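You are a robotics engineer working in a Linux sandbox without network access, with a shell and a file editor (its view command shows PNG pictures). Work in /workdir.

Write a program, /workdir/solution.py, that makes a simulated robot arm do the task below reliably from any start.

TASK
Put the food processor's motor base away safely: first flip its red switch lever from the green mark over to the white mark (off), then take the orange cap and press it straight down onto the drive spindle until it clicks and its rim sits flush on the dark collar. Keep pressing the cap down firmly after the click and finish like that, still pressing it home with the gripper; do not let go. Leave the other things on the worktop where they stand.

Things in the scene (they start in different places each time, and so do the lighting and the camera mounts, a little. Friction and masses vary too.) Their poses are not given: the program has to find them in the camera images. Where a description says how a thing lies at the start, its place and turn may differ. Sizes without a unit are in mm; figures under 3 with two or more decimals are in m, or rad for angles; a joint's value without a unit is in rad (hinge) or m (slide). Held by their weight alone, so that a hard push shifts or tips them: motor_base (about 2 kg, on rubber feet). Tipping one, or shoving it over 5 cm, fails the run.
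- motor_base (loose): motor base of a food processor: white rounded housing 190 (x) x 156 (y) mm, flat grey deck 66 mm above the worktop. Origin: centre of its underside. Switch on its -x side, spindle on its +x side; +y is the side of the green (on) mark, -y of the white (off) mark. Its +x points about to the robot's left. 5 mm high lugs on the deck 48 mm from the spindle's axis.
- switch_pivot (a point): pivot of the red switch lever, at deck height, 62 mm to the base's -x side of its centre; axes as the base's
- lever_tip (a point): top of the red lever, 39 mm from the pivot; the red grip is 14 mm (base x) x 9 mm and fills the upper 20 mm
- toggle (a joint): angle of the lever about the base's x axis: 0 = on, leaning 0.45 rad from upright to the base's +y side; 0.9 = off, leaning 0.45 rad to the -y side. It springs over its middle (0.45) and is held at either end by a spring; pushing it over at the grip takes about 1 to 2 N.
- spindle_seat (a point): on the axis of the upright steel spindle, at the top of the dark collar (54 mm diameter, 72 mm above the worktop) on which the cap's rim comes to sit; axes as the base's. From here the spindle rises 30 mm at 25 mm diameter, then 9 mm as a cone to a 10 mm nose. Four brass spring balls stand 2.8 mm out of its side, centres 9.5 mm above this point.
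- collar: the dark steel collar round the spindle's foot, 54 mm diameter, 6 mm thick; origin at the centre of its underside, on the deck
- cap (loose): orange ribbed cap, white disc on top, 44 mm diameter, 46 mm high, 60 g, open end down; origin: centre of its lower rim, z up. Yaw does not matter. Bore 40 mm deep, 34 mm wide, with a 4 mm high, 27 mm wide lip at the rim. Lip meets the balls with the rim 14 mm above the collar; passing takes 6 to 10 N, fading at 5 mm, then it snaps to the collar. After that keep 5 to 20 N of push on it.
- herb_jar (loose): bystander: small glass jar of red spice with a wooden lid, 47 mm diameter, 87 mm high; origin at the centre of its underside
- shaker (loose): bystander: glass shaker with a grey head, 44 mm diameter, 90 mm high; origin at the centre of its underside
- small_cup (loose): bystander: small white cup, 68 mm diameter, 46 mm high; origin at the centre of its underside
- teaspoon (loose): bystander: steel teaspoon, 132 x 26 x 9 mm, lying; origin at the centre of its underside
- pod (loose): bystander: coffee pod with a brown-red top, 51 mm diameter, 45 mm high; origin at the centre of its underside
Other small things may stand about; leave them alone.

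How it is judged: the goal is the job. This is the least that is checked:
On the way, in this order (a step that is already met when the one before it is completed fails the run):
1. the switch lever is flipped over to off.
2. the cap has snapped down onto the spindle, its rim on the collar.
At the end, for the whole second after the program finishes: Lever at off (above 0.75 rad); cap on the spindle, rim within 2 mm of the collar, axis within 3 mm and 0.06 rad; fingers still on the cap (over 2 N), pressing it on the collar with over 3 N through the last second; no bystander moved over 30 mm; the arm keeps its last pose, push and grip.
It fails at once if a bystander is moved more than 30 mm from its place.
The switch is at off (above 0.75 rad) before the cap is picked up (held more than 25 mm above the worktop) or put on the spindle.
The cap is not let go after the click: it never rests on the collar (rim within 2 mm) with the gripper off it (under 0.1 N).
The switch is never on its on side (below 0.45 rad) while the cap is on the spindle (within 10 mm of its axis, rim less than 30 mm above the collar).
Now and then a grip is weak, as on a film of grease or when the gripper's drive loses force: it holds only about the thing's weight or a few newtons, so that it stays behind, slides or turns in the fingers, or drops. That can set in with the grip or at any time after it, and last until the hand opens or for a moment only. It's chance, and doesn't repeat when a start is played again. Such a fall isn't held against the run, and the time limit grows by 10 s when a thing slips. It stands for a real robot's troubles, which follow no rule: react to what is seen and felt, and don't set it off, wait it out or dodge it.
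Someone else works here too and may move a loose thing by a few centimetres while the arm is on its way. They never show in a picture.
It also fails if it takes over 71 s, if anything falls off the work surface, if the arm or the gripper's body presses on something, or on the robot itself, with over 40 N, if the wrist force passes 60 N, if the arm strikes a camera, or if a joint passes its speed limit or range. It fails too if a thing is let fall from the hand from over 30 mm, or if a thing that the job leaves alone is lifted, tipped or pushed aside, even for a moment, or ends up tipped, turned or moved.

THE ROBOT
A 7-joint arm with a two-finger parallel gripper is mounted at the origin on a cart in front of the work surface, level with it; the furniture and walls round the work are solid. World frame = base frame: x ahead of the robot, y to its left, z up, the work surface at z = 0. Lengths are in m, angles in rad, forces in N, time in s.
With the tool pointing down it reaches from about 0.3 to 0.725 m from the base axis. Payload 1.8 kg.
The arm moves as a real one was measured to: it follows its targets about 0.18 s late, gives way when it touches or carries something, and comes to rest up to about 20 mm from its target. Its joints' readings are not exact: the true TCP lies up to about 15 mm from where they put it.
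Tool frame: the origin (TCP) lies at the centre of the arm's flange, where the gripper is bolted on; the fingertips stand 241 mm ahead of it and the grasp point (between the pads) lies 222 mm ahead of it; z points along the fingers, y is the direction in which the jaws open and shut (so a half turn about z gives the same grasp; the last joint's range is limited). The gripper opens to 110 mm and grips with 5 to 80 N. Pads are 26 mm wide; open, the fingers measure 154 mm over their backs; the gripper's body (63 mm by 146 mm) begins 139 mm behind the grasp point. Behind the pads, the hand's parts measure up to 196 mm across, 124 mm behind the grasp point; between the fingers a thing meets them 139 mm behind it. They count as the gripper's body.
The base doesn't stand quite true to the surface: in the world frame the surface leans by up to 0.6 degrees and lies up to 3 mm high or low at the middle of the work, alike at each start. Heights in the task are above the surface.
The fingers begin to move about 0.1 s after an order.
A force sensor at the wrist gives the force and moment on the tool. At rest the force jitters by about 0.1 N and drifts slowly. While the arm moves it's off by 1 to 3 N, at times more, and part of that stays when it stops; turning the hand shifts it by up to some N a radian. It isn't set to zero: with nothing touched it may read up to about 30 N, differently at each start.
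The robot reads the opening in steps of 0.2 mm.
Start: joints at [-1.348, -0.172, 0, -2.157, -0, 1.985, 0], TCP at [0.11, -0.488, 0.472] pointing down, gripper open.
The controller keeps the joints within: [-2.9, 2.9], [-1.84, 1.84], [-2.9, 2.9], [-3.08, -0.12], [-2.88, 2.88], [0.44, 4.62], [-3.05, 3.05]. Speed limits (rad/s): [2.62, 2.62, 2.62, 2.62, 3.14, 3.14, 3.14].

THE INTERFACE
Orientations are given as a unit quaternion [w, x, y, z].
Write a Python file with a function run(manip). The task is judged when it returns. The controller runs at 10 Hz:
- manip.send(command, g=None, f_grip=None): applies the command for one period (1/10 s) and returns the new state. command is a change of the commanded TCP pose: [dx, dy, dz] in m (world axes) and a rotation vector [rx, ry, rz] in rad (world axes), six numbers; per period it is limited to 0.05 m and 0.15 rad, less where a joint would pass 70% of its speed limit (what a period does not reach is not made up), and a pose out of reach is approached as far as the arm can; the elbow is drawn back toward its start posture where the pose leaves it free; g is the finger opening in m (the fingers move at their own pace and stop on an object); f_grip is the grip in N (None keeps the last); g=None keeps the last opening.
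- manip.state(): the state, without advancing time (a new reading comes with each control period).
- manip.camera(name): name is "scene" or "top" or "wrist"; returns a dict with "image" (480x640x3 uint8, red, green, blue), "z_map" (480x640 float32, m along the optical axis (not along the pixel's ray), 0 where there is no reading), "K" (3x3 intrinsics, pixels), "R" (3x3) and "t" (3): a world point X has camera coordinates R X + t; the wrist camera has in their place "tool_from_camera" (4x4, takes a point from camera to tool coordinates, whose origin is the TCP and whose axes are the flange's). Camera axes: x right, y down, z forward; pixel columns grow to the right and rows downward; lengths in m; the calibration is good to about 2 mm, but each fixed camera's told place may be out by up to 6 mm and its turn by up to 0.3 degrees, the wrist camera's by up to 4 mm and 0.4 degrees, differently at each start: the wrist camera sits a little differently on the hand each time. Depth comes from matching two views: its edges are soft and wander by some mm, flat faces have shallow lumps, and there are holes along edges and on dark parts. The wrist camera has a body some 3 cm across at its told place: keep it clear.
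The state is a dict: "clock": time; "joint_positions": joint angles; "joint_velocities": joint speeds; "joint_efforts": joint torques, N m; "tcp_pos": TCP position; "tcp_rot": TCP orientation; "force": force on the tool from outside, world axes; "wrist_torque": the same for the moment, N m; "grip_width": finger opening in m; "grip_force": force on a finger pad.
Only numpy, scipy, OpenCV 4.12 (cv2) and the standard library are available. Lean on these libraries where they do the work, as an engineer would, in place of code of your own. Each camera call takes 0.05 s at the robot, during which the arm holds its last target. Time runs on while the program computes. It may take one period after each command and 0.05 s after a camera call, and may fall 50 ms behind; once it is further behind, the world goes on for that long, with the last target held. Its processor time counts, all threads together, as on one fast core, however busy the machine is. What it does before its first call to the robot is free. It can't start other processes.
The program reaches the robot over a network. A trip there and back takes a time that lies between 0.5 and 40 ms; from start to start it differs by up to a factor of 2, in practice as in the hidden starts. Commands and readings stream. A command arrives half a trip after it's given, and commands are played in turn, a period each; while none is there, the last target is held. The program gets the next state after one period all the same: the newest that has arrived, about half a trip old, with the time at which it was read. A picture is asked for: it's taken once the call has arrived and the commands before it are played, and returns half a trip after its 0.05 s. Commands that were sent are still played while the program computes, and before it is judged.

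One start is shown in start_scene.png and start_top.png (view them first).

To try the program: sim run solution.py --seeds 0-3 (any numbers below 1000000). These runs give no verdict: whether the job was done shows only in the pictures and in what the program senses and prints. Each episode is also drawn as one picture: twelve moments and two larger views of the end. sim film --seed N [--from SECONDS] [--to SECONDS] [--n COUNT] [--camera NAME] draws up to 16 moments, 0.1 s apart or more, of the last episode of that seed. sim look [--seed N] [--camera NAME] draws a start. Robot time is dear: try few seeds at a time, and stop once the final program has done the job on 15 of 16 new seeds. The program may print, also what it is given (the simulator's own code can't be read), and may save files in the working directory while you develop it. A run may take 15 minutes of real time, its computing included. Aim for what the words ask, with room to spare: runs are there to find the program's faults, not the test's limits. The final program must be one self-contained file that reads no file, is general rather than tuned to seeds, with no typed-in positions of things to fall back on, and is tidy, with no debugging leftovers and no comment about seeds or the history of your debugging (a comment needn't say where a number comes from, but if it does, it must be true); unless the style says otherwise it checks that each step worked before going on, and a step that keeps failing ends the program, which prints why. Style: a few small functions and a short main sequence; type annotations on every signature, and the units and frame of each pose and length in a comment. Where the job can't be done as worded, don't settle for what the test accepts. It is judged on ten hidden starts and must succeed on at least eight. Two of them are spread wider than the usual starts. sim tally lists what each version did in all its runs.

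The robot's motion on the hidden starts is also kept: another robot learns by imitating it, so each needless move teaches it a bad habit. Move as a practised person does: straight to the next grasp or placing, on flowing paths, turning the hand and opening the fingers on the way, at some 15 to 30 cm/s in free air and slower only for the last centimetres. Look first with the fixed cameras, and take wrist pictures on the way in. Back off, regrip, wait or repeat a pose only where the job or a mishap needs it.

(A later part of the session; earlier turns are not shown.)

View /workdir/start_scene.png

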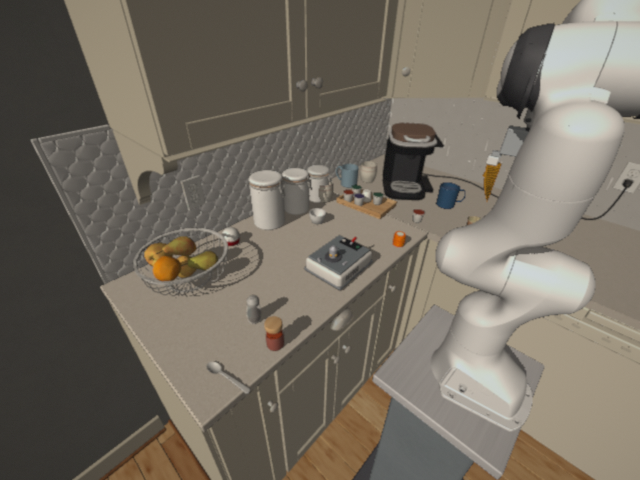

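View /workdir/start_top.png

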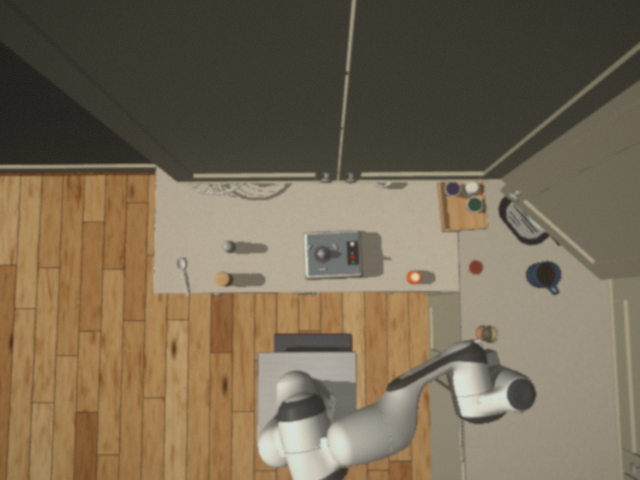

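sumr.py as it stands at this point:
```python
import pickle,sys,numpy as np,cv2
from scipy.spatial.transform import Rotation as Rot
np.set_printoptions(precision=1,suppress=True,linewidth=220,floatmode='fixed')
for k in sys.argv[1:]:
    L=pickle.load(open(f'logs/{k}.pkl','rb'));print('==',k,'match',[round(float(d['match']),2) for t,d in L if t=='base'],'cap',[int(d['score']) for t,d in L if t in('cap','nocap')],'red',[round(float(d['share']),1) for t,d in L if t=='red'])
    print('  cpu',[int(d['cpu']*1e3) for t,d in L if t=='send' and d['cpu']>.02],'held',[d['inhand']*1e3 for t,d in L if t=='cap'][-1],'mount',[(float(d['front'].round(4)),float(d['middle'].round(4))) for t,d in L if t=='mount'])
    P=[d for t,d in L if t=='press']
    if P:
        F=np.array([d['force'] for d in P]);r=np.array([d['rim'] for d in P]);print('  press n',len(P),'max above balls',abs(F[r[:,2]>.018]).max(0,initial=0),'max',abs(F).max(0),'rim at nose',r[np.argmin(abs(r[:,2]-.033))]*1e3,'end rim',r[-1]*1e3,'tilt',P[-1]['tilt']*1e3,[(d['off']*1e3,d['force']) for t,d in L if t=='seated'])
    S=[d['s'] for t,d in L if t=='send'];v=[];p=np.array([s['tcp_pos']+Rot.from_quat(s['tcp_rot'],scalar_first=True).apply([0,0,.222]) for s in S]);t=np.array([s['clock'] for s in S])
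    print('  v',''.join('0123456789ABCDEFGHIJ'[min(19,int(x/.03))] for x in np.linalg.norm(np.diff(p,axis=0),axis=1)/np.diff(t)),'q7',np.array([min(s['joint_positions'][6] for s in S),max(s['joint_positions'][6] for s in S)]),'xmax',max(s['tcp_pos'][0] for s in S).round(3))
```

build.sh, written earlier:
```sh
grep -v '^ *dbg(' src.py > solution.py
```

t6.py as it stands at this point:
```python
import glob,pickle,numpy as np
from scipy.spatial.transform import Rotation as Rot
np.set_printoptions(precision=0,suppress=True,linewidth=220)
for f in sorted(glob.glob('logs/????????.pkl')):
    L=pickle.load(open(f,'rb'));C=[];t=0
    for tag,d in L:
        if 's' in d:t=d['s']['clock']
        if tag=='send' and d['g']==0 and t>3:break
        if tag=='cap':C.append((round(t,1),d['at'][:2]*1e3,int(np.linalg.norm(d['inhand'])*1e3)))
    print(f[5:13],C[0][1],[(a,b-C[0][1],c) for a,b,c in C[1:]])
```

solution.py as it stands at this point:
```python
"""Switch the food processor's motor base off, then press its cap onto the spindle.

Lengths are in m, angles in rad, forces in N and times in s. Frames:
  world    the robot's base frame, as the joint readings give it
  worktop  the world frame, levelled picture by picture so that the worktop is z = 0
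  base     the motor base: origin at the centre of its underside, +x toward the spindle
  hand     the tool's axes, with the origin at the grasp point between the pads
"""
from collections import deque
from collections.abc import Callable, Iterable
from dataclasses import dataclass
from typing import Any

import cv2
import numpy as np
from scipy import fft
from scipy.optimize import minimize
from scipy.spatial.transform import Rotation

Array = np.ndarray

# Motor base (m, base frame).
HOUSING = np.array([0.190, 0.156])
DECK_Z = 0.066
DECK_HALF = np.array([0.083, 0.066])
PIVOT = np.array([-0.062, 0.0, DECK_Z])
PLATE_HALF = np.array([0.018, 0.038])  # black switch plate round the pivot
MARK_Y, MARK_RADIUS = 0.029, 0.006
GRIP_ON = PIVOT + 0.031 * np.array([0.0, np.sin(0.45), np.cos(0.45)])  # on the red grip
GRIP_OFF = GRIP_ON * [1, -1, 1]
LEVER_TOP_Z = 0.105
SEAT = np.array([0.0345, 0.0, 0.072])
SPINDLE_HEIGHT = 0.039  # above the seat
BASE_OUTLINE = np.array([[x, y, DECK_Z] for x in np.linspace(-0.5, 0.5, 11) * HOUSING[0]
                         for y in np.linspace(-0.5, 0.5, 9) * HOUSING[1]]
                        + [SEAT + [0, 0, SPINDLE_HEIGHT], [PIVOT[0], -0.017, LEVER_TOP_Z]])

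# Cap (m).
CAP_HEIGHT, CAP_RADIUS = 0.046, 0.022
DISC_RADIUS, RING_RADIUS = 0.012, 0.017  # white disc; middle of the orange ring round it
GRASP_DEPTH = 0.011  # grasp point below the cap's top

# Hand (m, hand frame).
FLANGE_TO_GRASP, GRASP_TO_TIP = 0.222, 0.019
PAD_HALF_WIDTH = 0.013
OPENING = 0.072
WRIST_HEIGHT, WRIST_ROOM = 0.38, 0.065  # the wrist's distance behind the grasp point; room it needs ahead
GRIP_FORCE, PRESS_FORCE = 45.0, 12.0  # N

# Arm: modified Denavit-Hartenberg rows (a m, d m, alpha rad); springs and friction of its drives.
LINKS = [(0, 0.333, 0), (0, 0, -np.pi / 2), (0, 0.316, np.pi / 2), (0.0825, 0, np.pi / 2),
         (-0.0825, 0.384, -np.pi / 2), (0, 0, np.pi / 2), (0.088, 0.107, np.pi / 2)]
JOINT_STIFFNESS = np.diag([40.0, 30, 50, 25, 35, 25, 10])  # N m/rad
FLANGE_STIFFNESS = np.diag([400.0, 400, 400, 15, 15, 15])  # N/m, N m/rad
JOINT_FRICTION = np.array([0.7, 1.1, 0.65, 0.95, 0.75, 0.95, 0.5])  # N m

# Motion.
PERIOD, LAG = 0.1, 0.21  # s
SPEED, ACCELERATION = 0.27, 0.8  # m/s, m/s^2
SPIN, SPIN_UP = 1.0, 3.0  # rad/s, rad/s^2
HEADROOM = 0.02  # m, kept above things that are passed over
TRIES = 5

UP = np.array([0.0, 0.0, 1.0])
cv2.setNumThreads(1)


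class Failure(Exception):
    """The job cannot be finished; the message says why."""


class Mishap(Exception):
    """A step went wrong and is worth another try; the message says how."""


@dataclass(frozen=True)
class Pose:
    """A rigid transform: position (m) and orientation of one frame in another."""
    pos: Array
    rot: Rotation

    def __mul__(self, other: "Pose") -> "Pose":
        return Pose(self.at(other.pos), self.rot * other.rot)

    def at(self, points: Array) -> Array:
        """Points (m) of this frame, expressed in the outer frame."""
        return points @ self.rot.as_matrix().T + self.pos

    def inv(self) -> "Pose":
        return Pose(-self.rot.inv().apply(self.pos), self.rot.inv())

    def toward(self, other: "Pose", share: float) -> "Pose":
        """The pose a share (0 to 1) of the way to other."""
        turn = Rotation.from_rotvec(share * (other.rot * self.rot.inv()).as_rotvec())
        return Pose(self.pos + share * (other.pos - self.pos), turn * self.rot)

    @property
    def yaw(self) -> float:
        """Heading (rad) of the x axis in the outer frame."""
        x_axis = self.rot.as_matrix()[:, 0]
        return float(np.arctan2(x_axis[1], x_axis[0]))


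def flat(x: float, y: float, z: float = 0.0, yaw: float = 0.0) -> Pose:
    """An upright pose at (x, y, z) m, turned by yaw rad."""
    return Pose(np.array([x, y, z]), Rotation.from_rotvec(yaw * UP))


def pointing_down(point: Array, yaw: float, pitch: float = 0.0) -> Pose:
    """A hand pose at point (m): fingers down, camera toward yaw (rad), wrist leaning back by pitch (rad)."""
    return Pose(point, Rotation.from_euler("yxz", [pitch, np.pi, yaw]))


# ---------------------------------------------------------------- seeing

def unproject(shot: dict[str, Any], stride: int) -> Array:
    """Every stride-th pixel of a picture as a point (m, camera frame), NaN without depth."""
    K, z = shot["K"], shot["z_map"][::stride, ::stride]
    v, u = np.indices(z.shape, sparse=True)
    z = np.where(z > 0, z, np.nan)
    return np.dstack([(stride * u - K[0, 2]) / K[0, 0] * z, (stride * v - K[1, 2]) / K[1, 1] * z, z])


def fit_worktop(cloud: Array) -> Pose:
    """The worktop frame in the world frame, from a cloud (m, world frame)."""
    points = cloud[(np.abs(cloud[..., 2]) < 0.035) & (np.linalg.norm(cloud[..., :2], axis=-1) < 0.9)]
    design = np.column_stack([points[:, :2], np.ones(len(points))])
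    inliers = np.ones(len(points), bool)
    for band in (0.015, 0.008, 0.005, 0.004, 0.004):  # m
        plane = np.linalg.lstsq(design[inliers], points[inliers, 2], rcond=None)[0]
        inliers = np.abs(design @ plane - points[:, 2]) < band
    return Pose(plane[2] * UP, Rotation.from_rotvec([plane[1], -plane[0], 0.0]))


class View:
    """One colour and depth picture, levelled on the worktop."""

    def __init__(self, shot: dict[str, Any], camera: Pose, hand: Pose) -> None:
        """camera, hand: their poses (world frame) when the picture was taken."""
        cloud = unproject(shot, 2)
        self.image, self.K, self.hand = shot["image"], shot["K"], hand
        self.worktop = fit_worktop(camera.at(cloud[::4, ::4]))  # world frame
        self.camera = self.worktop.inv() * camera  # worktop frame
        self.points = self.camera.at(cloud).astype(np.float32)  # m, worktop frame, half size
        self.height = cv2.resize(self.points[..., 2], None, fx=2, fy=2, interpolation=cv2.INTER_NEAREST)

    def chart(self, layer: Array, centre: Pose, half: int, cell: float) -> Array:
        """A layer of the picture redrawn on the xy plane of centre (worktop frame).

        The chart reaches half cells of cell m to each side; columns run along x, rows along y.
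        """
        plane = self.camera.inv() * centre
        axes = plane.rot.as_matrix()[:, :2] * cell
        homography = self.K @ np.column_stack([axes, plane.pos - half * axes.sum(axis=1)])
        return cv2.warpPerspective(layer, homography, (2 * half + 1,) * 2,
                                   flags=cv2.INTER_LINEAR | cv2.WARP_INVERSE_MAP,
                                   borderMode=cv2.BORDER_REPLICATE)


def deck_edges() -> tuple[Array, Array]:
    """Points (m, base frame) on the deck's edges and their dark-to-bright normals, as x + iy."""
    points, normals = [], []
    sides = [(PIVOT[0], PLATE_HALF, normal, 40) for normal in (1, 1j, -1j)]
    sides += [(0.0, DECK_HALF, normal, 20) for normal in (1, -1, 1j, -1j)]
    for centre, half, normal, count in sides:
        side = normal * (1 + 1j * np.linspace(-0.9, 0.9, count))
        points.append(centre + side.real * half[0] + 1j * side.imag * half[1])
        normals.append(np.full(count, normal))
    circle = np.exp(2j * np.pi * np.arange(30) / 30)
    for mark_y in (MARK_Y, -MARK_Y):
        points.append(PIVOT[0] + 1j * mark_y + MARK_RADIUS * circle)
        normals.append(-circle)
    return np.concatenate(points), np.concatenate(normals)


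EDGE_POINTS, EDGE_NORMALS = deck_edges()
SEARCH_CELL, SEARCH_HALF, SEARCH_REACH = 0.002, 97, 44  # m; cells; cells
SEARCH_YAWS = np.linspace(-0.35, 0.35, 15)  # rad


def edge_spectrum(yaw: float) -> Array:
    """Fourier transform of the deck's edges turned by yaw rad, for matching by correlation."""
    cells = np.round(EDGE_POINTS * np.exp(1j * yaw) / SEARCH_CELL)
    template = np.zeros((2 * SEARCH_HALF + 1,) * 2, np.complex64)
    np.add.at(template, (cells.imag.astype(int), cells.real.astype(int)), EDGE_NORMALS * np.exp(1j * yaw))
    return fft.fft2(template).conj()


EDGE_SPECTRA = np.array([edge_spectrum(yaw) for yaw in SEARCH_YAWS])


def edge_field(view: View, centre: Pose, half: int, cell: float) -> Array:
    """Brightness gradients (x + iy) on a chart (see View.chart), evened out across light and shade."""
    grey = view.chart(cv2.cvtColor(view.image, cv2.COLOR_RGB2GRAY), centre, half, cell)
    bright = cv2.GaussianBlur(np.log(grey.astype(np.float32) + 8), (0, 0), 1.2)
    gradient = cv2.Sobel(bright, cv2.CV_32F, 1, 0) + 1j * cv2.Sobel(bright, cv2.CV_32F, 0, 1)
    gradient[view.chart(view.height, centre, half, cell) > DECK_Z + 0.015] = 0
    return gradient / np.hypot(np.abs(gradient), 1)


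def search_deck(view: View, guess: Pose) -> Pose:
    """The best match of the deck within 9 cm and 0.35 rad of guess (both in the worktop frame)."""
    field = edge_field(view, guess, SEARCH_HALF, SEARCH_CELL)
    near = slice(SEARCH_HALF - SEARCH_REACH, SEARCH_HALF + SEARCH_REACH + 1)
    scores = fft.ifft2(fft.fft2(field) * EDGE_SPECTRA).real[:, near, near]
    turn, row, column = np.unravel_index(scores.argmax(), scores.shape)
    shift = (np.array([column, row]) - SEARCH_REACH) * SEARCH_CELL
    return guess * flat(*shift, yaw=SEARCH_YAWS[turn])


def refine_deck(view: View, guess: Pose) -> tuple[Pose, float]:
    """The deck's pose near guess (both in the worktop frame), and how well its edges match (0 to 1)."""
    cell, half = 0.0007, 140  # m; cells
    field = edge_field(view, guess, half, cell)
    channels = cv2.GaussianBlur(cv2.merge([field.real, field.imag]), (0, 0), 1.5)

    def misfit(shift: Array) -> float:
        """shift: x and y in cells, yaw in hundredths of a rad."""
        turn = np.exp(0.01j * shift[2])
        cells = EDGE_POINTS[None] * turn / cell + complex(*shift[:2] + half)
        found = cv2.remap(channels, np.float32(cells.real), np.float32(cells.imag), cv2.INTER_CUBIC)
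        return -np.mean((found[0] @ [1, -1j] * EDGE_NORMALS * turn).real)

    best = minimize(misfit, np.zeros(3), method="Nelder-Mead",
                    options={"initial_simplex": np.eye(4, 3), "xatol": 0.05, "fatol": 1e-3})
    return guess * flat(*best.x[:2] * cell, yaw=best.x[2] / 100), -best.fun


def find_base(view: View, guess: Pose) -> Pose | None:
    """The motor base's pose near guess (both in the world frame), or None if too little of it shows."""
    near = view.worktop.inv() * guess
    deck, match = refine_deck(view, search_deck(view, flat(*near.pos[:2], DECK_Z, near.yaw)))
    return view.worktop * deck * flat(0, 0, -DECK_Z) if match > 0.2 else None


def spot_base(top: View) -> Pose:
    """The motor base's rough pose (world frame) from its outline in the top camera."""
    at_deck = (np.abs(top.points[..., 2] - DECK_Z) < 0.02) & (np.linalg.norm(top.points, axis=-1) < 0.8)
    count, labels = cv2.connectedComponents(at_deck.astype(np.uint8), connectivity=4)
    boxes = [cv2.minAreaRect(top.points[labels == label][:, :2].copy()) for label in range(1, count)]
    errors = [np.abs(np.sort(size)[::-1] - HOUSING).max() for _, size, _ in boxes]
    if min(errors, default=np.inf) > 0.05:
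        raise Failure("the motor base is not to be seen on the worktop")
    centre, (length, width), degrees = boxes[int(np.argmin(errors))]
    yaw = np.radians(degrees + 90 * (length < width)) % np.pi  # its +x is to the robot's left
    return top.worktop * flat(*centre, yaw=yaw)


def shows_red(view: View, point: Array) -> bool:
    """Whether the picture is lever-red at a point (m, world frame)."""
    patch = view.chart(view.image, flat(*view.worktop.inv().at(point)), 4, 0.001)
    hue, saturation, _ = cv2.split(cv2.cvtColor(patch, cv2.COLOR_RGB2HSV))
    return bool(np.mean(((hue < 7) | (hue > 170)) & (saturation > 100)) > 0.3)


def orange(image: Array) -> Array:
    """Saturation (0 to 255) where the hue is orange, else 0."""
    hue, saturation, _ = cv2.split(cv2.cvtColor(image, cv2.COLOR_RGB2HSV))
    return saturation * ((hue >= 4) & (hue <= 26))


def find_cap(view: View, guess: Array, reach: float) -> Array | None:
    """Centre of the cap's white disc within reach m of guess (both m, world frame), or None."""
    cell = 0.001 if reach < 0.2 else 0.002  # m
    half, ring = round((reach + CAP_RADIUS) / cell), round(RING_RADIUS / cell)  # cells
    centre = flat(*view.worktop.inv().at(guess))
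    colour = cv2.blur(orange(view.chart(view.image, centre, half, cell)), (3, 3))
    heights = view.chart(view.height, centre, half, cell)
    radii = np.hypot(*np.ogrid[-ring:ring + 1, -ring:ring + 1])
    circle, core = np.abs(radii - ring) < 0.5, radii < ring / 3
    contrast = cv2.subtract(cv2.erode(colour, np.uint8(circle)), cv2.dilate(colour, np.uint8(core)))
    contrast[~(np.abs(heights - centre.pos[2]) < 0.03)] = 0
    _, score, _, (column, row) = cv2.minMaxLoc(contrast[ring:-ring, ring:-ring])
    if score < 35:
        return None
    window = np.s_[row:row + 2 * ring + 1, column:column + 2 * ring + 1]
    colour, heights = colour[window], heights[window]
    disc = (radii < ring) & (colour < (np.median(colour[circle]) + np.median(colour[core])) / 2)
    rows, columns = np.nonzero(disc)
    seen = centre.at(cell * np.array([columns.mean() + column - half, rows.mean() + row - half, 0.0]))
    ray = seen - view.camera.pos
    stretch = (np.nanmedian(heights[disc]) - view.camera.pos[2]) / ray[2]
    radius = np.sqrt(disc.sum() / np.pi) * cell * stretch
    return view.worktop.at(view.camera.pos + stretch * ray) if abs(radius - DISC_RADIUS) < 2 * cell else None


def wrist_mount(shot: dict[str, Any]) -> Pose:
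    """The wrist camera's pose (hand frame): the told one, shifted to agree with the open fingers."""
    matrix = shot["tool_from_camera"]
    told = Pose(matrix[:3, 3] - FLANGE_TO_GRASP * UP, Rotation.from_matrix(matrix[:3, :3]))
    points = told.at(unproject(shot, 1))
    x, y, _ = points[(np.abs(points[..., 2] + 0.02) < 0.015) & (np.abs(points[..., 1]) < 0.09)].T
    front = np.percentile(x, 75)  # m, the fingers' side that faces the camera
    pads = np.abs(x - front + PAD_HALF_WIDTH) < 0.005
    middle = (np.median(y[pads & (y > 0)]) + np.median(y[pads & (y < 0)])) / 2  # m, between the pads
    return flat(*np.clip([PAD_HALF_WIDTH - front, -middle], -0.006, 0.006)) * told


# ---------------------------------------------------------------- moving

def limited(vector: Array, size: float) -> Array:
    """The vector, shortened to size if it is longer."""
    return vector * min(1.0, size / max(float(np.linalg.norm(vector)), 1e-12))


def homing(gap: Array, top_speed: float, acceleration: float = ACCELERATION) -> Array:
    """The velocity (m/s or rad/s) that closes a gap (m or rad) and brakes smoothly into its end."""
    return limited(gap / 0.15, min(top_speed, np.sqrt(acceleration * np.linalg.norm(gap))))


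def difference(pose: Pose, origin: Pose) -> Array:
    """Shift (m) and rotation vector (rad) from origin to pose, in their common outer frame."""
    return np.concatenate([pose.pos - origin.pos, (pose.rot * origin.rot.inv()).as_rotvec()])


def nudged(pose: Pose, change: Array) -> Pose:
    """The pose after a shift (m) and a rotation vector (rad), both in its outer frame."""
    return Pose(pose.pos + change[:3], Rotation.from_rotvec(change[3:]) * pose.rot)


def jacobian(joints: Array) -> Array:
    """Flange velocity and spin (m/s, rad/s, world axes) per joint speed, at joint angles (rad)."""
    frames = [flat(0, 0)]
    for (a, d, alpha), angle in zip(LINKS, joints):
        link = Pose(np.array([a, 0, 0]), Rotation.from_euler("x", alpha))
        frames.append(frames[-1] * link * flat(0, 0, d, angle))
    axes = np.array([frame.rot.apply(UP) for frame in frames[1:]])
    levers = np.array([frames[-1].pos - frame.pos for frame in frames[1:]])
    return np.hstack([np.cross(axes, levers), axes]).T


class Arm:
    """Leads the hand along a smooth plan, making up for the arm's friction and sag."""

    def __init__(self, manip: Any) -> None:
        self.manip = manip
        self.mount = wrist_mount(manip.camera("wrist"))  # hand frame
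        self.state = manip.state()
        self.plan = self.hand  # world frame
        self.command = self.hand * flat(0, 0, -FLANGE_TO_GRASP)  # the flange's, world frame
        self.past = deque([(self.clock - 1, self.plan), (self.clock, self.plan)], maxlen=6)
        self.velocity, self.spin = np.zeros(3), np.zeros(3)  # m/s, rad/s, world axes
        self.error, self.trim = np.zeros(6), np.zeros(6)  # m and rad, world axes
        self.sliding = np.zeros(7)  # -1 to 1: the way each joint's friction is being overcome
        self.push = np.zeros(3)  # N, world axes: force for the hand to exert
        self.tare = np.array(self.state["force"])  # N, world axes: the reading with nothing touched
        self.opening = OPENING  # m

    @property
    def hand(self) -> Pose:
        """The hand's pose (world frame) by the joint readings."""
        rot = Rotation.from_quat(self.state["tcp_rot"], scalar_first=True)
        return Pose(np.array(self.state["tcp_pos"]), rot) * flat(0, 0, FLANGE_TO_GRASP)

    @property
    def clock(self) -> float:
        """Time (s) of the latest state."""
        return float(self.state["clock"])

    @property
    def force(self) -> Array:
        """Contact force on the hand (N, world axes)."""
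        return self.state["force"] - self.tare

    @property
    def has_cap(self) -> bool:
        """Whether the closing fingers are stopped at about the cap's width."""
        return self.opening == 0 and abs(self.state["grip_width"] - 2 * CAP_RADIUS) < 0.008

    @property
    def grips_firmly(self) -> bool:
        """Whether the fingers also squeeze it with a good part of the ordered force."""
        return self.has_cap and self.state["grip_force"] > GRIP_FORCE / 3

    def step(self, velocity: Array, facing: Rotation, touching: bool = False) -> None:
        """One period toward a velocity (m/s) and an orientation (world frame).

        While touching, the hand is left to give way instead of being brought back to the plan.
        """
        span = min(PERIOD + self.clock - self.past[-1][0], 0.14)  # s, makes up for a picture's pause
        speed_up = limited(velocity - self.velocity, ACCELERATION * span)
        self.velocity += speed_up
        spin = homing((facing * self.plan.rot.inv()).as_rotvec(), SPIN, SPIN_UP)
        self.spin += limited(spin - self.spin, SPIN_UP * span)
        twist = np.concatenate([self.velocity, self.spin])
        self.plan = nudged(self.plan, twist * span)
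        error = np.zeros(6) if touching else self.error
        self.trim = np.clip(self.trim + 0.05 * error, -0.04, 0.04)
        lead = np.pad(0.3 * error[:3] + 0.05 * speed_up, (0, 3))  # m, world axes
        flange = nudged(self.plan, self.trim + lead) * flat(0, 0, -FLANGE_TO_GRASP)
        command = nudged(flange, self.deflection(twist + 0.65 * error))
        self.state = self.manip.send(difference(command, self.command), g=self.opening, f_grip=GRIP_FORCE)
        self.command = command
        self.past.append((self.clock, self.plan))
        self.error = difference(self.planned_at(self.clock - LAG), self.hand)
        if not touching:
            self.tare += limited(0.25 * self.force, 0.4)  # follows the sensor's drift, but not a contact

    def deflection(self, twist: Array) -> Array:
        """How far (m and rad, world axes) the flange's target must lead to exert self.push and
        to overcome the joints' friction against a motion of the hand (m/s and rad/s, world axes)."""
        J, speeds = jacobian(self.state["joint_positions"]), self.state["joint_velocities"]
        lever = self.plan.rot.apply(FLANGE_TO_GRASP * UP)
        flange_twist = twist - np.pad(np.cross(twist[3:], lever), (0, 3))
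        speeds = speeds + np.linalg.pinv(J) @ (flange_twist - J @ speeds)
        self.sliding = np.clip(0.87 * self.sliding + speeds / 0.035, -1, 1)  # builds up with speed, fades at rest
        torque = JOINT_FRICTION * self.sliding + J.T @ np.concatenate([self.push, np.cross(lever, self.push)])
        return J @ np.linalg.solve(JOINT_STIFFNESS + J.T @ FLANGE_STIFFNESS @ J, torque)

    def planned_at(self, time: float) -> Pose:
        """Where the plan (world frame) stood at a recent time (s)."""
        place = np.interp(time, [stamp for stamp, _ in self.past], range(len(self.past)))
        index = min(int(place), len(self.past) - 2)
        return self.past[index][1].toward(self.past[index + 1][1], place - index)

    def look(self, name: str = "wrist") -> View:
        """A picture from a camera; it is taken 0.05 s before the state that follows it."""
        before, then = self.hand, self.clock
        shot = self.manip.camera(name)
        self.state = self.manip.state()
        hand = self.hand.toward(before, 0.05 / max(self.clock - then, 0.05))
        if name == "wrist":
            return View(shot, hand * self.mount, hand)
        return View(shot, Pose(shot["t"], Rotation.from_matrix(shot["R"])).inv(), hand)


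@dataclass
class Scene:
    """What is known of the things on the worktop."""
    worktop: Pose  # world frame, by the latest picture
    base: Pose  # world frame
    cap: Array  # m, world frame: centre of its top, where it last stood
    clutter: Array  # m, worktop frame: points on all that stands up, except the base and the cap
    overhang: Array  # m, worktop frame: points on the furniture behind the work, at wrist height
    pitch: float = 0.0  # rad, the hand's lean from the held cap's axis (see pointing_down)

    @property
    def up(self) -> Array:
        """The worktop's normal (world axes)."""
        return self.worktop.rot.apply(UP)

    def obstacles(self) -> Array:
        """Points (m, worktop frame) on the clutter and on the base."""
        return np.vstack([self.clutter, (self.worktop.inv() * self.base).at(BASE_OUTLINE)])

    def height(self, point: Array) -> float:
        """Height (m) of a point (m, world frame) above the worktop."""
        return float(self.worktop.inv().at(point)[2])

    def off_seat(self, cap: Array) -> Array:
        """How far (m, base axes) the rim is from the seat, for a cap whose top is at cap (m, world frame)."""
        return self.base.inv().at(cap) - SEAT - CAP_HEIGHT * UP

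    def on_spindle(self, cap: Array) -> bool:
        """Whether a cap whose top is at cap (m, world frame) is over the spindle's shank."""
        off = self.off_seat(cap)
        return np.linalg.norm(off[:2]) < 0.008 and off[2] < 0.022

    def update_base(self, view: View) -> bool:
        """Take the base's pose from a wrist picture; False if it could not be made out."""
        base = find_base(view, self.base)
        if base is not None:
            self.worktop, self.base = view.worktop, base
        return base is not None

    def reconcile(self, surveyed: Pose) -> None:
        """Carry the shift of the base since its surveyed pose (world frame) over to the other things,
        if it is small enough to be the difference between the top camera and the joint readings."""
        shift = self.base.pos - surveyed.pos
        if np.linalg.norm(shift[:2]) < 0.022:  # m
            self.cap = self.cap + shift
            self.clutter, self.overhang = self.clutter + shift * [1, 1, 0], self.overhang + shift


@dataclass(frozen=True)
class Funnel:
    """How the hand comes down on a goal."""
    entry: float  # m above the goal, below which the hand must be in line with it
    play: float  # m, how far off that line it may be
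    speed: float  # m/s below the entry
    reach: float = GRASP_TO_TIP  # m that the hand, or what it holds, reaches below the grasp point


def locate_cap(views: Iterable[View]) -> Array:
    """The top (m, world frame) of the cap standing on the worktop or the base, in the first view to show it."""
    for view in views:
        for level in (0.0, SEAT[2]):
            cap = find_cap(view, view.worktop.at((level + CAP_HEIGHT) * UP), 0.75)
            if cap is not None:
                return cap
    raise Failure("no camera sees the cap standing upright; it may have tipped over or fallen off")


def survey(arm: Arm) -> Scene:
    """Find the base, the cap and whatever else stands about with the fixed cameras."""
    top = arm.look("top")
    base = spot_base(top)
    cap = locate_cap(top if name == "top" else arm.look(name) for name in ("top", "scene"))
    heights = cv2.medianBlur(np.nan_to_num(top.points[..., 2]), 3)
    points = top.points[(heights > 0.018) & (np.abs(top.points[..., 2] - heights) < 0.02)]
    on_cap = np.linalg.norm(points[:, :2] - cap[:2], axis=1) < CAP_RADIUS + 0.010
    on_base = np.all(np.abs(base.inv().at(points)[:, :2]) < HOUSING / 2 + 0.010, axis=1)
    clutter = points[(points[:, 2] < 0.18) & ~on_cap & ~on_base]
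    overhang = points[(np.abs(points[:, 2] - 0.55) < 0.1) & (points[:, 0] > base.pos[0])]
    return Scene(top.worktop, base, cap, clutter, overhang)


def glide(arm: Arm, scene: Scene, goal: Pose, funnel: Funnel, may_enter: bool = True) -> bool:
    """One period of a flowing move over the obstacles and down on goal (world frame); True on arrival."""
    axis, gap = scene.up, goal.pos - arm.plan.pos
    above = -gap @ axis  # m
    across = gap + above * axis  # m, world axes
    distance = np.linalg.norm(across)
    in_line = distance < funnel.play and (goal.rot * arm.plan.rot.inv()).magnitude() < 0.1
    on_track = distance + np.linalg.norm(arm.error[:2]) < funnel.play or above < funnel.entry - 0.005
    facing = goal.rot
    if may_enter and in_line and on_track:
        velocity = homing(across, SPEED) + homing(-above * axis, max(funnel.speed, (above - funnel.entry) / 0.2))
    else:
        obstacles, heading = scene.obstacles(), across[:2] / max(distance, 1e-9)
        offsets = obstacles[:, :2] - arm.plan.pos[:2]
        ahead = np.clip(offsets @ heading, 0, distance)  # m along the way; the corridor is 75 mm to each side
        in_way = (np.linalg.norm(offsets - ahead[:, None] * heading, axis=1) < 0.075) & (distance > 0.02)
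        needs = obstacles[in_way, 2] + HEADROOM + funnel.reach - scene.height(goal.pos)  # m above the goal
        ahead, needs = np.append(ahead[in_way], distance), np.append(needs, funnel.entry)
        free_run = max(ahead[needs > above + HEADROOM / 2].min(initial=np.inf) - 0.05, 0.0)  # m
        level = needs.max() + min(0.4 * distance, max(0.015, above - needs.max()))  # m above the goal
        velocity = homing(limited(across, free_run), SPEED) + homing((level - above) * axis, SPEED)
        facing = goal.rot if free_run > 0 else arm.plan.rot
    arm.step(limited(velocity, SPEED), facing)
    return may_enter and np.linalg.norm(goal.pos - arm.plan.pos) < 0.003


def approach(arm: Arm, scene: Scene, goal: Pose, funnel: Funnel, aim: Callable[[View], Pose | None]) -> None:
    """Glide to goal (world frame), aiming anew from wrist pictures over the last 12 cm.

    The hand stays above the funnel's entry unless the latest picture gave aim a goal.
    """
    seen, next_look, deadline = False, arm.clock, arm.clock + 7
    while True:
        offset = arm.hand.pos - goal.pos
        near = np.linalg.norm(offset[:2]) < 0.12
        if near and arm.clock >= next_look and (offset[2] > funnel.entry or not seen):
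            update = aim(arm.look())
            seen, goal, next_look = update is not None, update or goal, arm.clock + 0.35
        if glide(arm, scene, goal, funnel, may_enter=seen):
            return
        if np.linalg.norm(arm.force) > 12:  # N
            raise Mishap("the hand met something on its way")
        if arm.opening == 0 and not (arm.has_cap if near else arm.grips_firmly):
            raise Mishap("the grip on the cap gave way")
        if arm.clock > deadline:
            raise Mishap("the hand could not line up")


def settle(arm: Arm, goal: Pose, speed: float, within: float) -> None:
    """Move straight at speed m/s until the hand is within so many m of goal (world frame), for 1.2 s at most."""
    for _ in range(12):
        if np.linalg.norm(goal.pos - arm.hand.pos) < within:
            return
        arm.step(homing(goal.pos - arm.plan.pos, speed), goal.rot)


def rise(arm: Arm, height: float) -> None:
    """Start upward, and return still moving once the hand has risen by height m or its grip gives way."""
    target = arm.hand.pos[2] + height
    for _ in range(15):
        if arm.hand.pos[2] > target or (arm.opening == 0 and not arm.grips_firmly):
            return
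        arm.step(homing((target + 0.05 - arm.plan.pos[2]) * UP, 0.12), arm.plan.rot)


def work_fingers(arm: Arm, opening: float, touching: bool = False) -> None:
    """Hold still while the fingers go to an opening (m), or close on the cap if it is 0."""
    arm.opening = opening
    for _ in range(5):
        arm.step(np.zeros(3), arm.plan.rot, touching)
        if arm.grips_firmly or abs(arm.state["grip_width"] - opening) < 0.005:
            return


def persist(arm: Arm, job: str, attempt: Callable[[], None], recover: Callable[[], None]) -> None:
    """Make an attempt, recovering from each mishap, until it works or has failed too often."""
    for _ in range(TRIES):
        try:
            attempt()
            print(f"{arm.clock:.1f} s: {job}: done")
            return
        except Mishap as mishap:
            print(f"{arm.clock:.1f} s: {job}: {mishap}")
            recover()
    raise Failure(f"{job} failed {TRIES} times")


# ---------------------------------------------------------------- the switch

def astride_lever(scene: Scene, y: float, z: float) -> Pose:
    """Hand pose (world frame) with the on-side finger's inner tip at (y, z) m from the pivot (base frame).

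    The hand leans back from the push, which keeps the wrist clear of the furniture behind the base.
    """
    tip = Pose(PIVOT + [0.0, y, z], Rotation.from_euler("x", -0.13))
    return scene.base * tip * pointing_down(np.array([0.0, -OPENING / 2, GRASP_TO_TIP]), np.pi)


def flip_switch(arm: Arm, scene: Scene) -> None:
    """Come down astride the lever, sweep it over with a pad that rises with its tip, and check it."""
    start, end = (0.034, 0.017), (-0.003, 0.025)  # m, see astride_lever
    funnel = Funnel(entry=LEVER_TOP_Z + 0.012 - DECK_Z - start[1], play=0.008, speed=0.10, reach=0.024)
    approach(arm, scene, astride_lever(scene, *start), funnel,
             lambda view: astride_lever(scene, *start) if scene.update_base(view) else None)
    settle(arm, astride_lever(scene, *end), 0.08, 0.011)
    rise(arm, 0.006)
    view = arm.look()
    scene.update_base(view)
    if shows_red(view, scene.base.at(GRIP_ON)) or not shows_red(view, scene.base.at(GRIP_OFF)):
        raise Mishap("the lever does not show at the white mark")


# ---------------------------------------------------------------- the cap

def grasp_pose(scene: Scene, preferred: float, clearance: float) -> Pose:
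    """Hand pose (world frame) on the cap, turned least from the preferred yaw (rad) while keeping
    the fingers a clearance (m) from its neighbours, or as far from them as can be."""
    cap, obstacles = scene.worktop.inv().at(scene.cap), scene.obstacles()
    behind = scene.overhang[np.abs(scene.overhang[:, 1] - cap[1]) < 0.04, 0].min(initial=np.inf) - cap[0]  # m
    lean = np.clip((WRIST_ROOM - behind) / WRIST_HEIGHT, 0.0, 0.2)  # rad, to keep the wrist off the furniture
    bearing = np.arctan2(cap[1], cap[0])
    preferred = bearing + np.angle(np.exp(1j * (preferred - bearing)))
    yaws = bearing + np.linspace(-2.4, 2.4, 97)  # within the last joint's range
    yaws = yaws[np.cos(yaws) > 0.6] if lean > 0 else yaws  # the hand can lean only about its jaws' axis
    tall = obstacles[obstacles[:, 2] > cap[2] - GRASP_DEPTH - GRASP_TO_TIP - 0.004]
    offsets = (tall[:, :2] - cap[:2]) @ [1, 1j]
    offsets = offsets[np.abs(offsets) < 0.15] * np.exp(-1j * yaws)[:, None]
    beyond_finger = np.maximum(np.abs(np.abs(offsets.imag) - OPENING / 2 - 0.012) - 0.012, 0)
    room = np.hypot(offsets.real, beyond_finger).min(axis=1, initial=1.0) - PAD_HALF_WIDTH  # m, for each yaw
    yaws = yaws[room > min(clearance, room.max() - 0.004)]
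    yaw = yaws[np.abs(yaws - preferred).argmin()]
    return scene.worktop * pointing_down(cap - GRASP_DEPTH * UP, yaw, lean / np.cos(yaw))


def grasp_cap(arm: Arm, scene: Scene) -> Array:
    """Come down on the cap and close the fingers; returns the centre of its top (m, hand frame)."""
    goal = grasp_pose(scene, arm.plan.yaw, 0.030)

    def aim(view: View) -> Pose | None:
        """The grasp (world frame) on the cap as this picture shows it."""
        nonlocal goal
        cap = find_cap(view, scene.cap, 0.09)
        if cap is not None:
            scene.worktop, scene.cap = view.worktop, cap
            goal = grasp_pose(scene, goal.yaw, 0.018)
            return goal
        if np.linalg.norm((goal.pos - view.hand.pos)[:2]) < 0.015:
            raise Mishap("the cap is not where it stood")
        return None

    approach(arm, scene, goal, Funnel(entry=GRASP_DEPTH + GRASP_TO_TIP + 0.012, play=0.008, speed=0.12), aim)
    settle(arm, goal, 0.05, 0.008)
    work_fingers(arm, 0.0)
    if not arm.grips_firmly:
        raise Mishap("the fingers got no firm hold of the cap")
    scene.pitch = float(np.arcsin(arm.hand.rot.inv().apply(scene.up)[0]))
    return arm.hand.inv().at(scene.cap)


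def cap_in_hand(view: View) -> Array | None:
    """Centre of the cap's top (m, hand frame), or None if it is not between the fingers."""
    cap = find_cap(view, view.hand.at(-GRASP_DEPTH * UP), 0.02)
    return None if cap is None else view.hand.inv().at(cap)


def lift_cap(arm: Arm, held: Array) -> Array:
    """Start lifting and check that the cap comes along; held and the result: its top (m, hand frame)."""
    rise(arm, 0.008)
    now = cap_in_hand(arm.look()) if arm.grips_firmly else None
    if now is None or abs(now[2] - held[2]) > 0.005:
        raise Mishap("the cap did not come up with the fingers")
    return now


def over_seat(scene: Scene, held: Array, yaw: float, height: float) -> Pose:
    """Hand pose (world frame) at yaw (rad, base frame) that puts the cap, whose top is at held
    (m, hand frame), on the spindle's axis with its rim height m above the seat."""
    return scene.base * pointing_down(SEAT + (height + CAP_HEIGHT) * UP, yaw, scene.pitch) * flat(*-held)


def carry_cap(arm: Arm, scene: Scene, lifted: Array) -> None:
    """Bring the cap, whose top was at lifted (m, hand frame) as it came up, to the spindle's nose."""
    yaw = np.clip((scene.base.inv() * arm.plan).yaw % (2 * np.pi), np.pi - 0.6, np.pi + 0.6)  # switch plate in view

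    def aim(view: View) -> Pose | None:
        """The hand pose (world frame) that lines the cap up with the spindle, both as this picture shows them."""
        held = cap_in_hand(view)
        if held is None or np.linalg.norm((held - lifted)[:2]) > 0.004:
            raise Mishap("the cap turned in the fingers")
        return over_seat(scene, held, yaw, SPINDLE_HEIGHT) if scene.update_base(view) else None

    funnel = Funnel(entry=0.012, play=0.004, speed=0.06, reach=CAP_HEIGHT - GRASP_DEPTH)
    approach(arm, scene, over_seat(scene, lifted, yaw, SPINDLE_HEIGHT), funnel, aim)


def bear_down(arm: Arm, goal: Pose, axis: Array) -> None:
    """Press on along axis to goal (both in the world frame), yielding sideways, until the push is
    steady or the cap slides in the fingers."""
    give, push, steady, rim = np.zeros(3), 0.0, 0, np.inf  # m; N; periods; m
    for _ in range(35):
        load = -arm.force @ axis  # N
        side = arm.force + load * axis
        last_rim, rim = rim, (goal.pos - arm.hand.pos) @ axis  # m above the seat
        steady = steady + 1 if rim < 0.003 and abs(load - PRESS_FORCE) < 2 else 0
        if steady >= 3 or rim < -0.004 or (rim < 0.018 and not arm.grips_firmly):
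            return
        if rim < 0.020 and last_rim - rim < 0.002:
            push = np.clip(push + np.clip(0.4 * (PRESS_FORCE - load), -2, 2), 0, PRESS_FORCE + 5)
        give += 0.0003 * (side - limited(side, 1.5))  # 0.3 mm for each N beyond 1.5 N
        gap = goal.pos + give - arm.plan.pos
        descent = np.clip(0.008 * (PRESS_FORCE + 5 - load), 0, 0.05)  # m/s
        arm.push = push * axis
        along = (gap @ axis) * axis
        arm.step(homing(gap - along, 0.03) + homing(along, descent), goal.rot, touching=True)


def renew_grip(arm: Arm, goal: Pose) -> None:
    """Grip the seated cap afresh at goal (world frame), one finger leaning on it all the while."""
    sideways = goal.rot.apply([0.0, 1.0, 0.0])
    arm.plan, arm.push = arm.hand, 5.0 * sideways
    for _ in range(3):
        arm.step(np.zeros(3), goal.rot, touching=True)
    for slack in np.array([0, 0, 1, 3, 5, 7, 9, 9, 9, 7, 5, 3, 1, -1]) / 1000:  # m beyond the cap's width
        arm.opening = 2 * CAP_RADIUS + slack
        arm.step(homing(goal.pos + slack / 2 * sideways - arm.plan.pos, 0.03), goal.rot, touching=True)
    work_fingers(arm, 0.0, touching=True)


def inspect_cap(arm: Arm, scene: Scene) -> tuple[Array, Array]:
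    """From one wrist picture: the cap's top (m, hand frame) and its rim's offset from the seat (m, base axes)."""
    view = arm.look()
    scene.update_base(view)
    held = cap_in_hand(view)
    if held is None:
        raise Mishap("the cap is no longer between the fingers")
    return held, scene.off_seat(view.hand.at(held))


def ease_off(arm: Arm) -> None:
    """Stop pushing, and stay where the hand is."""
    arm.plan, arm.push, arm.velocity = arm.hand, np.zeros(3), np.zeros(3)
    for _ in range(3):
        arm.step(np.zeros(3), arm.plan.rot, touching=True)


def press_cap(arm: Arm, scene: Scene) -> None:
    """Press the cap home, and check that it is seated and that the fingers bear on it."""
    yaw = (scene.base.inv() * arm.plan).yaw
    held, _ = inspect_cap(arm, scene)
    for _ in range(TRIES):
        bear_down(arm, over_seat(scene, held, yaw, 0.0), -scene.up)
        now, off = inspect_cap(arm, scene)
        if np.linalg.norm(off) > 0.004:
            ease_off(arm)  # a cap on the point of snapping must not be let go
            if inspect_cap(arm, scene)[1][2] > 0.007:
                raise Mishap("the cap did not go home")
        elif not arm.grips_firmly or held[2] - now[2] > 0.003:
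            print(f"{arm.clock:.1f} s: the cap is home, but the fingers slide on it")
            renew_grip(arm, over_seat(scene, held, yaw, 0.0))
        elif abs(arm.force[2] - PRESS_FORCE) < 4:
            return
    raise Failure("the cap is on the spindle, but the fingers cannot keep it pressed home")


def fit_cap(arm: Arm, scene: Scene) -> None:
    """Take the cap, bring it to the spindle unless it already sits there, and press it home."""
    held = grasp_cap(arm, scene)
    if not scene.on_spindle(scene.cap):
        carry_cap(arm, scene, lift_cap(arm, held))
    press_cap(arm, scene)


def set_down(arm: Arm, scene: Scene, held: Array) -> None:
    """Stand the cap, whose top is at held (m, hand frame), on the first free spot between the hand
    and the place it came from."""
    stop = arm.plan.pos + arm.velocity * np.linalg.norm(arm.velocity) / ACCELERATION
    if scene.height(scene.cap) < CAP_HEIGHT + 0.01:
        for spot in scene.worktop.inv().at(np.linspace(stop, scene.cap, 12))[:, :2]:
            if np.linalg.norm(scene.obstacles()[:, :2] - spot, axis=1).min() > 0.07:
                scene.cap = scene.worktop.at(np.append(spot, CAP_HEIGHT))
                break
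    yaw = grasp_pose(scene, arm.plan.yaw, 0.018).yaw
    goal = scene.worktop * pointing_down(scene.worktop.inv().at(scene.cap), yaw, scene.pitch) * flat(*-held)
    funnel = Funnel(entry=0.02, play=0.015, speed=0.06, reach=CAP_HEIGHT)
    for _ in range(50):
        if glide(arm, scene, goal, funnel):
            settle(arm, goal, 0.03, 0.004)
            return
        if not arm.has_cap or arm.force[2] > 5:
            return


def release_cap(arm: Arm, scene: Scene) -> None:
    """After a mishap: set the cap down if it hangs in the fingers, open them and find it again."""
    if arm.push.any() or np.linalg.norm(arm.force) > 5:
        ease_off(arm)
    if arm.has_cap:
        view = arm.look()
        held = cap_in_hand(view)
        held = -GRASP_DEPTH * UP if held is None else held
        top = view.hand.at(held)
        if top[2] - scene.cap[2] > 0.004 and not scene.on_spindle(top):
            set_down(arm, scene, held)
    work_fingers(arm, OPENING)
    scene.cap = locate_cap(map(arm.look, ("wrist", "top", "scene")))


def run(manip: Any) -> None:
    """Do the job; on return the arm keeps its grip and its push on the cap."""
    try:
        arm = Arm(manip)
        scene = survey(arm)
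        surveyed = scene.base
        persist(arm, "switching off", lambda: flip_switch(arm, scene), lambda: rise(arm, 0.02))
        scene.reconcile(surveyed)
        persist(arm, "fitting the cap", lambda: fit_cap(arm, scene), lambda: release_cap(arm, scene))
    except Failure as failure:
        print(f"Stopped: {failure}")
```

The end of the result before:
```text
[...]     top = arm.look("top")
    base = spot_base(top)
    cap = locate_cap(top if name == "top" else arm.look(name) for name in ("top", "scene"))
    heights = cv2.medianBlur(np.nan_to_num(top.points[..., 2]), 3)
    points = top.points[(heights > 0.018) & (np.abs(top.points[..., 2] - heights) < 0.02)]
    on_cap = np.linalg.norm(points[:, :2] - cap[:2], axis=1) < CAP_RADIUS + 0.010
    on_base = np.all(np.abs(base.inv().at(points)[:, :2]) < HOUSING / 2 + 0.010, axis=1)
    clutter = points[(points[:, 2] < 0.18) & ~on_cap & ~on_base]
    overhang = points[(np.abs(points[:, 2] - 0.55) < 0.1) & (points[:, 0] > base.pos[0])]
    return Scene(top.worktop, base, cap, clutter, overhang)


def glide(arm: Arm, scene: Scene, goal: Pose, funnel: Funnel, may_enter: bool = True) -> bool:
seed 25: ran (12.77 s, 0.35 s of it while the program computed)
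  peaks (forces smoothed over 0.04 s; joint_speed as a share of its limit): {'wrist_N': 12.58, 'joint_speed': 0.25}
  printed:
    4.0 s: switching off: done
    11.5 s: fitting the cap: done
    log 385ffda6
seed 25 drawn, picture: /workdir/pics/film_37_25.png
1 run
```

```bash
cd /workdir; python3 sumr.py 385ffda6; python3 - <<'E'
import glob,pickle,numpy as np
from scipy.spatial.transform import Rotation as Rot
m=[]
for f in glob.glob('logs/????????.pkl'):
    L=pickle.load(open(f,'rb'));C=np.array([d['c'] for t,d in L if t=='send']);m.append([np.linalg.norm(C[:,:3],axis=1).max(),np.linalg.norm(C[:,3:],axis=1).max()])
    if '385ffda6' in f: print('final tool axis',Rot.from_quat([d for t,d in L if t=='send'][-1]['s']['tcp_rot'],scalar_first=True).apply([0,0,1]))
print(np.sort(m,0)[-4:])
s=open('src.py').read()
a='''        self.state = self.manip.send(difference(command, self.command), g=self.opening, f_grip=GRIP_FORCE)
        self.command = command
'''
b='''        change = difference(command, self.command)
        change = np.concatenate([limited(change[:3], 0.05), limited(change[3:], 0.15)])  # the controller's limits
        self.state = self.manip.send(change, g=self.opening, f_grip=GRIP_FORCE)
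        self.command = nudged(self.command, change)
'''
assert a in s;open('src.py','w').write(s.replace(a,b))
E
sh build.sh; grep -c dbg solution.py; sim run solution.py --seeds 100-107
```

```text
== 385ffda6 match [0.21, 0.46, 0.43, 0.6, 0.62, 0.62, 0.62] cap [107, 0, 148, 150, 148, 149, 149, 147] red [0.0, 1.0]
  cpu [46, 26, 26, 45, 134, 125, 28] held [  4.7  -0.1 -14.9] mount [(0.0091, -0.0021)]
  press n 22 max above balls [0.6 0.8 0.6] max [ 4.5  3.1 21.1] rim at nose [-0.4  1.5 34.3] end rim [-2.4  3.2 -0.1] tilt [  6.4 -12.2  -0.8] [(array([-1.8, -1.6, 53.9]), array([-0.2,  0.5, -0.6])), (array([0.9, 1.0, 0.9]), array([-0.9,  0.2, 12.2]))]
  v 147888999988889666522232112211111233579998888878677411123331000023469988899723422211111110000001000000 q7 [0.0 1.8] xmax 0.491
final tool axis [ 0.18392225 -0.26211134 -0.94734906]
[[0.03877933 0.10771906]
 [0.03988631 0.12450665]
 [0.03988636 0.14067445]
 [0.0421845  0.14724079]]
0
seed 100: ran (13.14 s, 0.97 s of it while the program computed)
  peaks (forces smoothed over 0.04 s; joint_speed as a share of its limit): {'wrist_N': 14.09, 'joint_speed': 0.35}
  printed:
    5.2 s: switching off: done
    11.8 s: fitting the cap: done
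seed 101: ran (13.72 s, 0.33 s of it while the program computed)
  peaks (forces smoothed over 0.04 s; joint_speed as a share of its limit): {'wrist_N': 15.79, 'joint_speed': 0.27}
  printed:
    4.8 s: switching off: done
    12.4 s: fitting the cap: done
seed 102: ran (14.18 s, 0.51 s of it while the program computed)
  peaks (forces smoothed over 0.04 s; joint_speed as a share of its limit): {'wrist_N': 15.94, 'joint_speed': 0.29}; upsets: ['cap was moved 26 mm at 6.1 s']
  printed:
    4.7 s: switching off: done
    12.9 s: fitting the cap: done
seed 103: ran (13.95 s, 1.3 s of it while the program computed)
  peaks (forces smoothed over 0.04 s; joint_speed as a share of its limit): {'wrist_N': 15.95, 'joint_speed': 0.24}; upsets: ['cap was moved 18 mm at 5.9 s']
  printed:
    5.1 s: switching off: done
    12.6 s: fitting the cap: done
seed 104: ran (13.76 s, 0.42 s of it while the program computed)
  peaks (forces smoothed over 0.04 s; joint_speed as a share of its limit): {'wrist_N': 17.16, 'joint_speed': 0.34}
  printed:
    4.0 s: switching off: done
    12.4 s: fitting the cap: done
seed 105: ran (13.97 s, 0.29 s of it while the program computed)
  peaks (forces smoothed over 0.04 s; joint_speed as a share of its limit): {'wrist_N': 16.14, 'joint_speed': 0.27}; upsets: ['cap was moved 29 mm at 5.1 s']
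  printed:
    4.4 s: switching off: done
    12.6 s: fitting the cap: done
seed 106: ran (15.92 s, 2.18 s of it while the program computed)
  peaks (forces smoothed over 0.04 s; joint_speed as a share of its limit): {'wrist_N': 15.28, 'joint_speed': 0.26}
  printed:
    5.9 s: switching off: done
    14.6 s: fitting the cap: done
seed 107: ran (13.45 s, 1.05 s of it while the program computed)
  peaks (forces smoothed over 0.04 s; joint_speed as a share of its limit): {'wrist_N': 13.53, 'joint_speed': 0.26}
  printed:
    5.1 s: switching off: done
    12.1 s: fitting the cap: done
seed 100 drawn, picture: /workdir/pics/film_45_100.png
seed 101 drawn, picture: /workdir/pics/film_45_101.png
seed 102 drawn, picture: /workdir/pics/film_45_102.png
seed 103 drawn, picture: /workdir/pics/film_45_103.png
seed 104 drawn, picture: /workdir/pics/film_45_104.png
seed 105 drawn, picture: /workdir/pics/film_45_105.png
seed 106 drawn, picture: /workdir/pics/film_45_106.png
seed 107 drawn, picture: /workdir/pics/film_45_107.png
8 run
```

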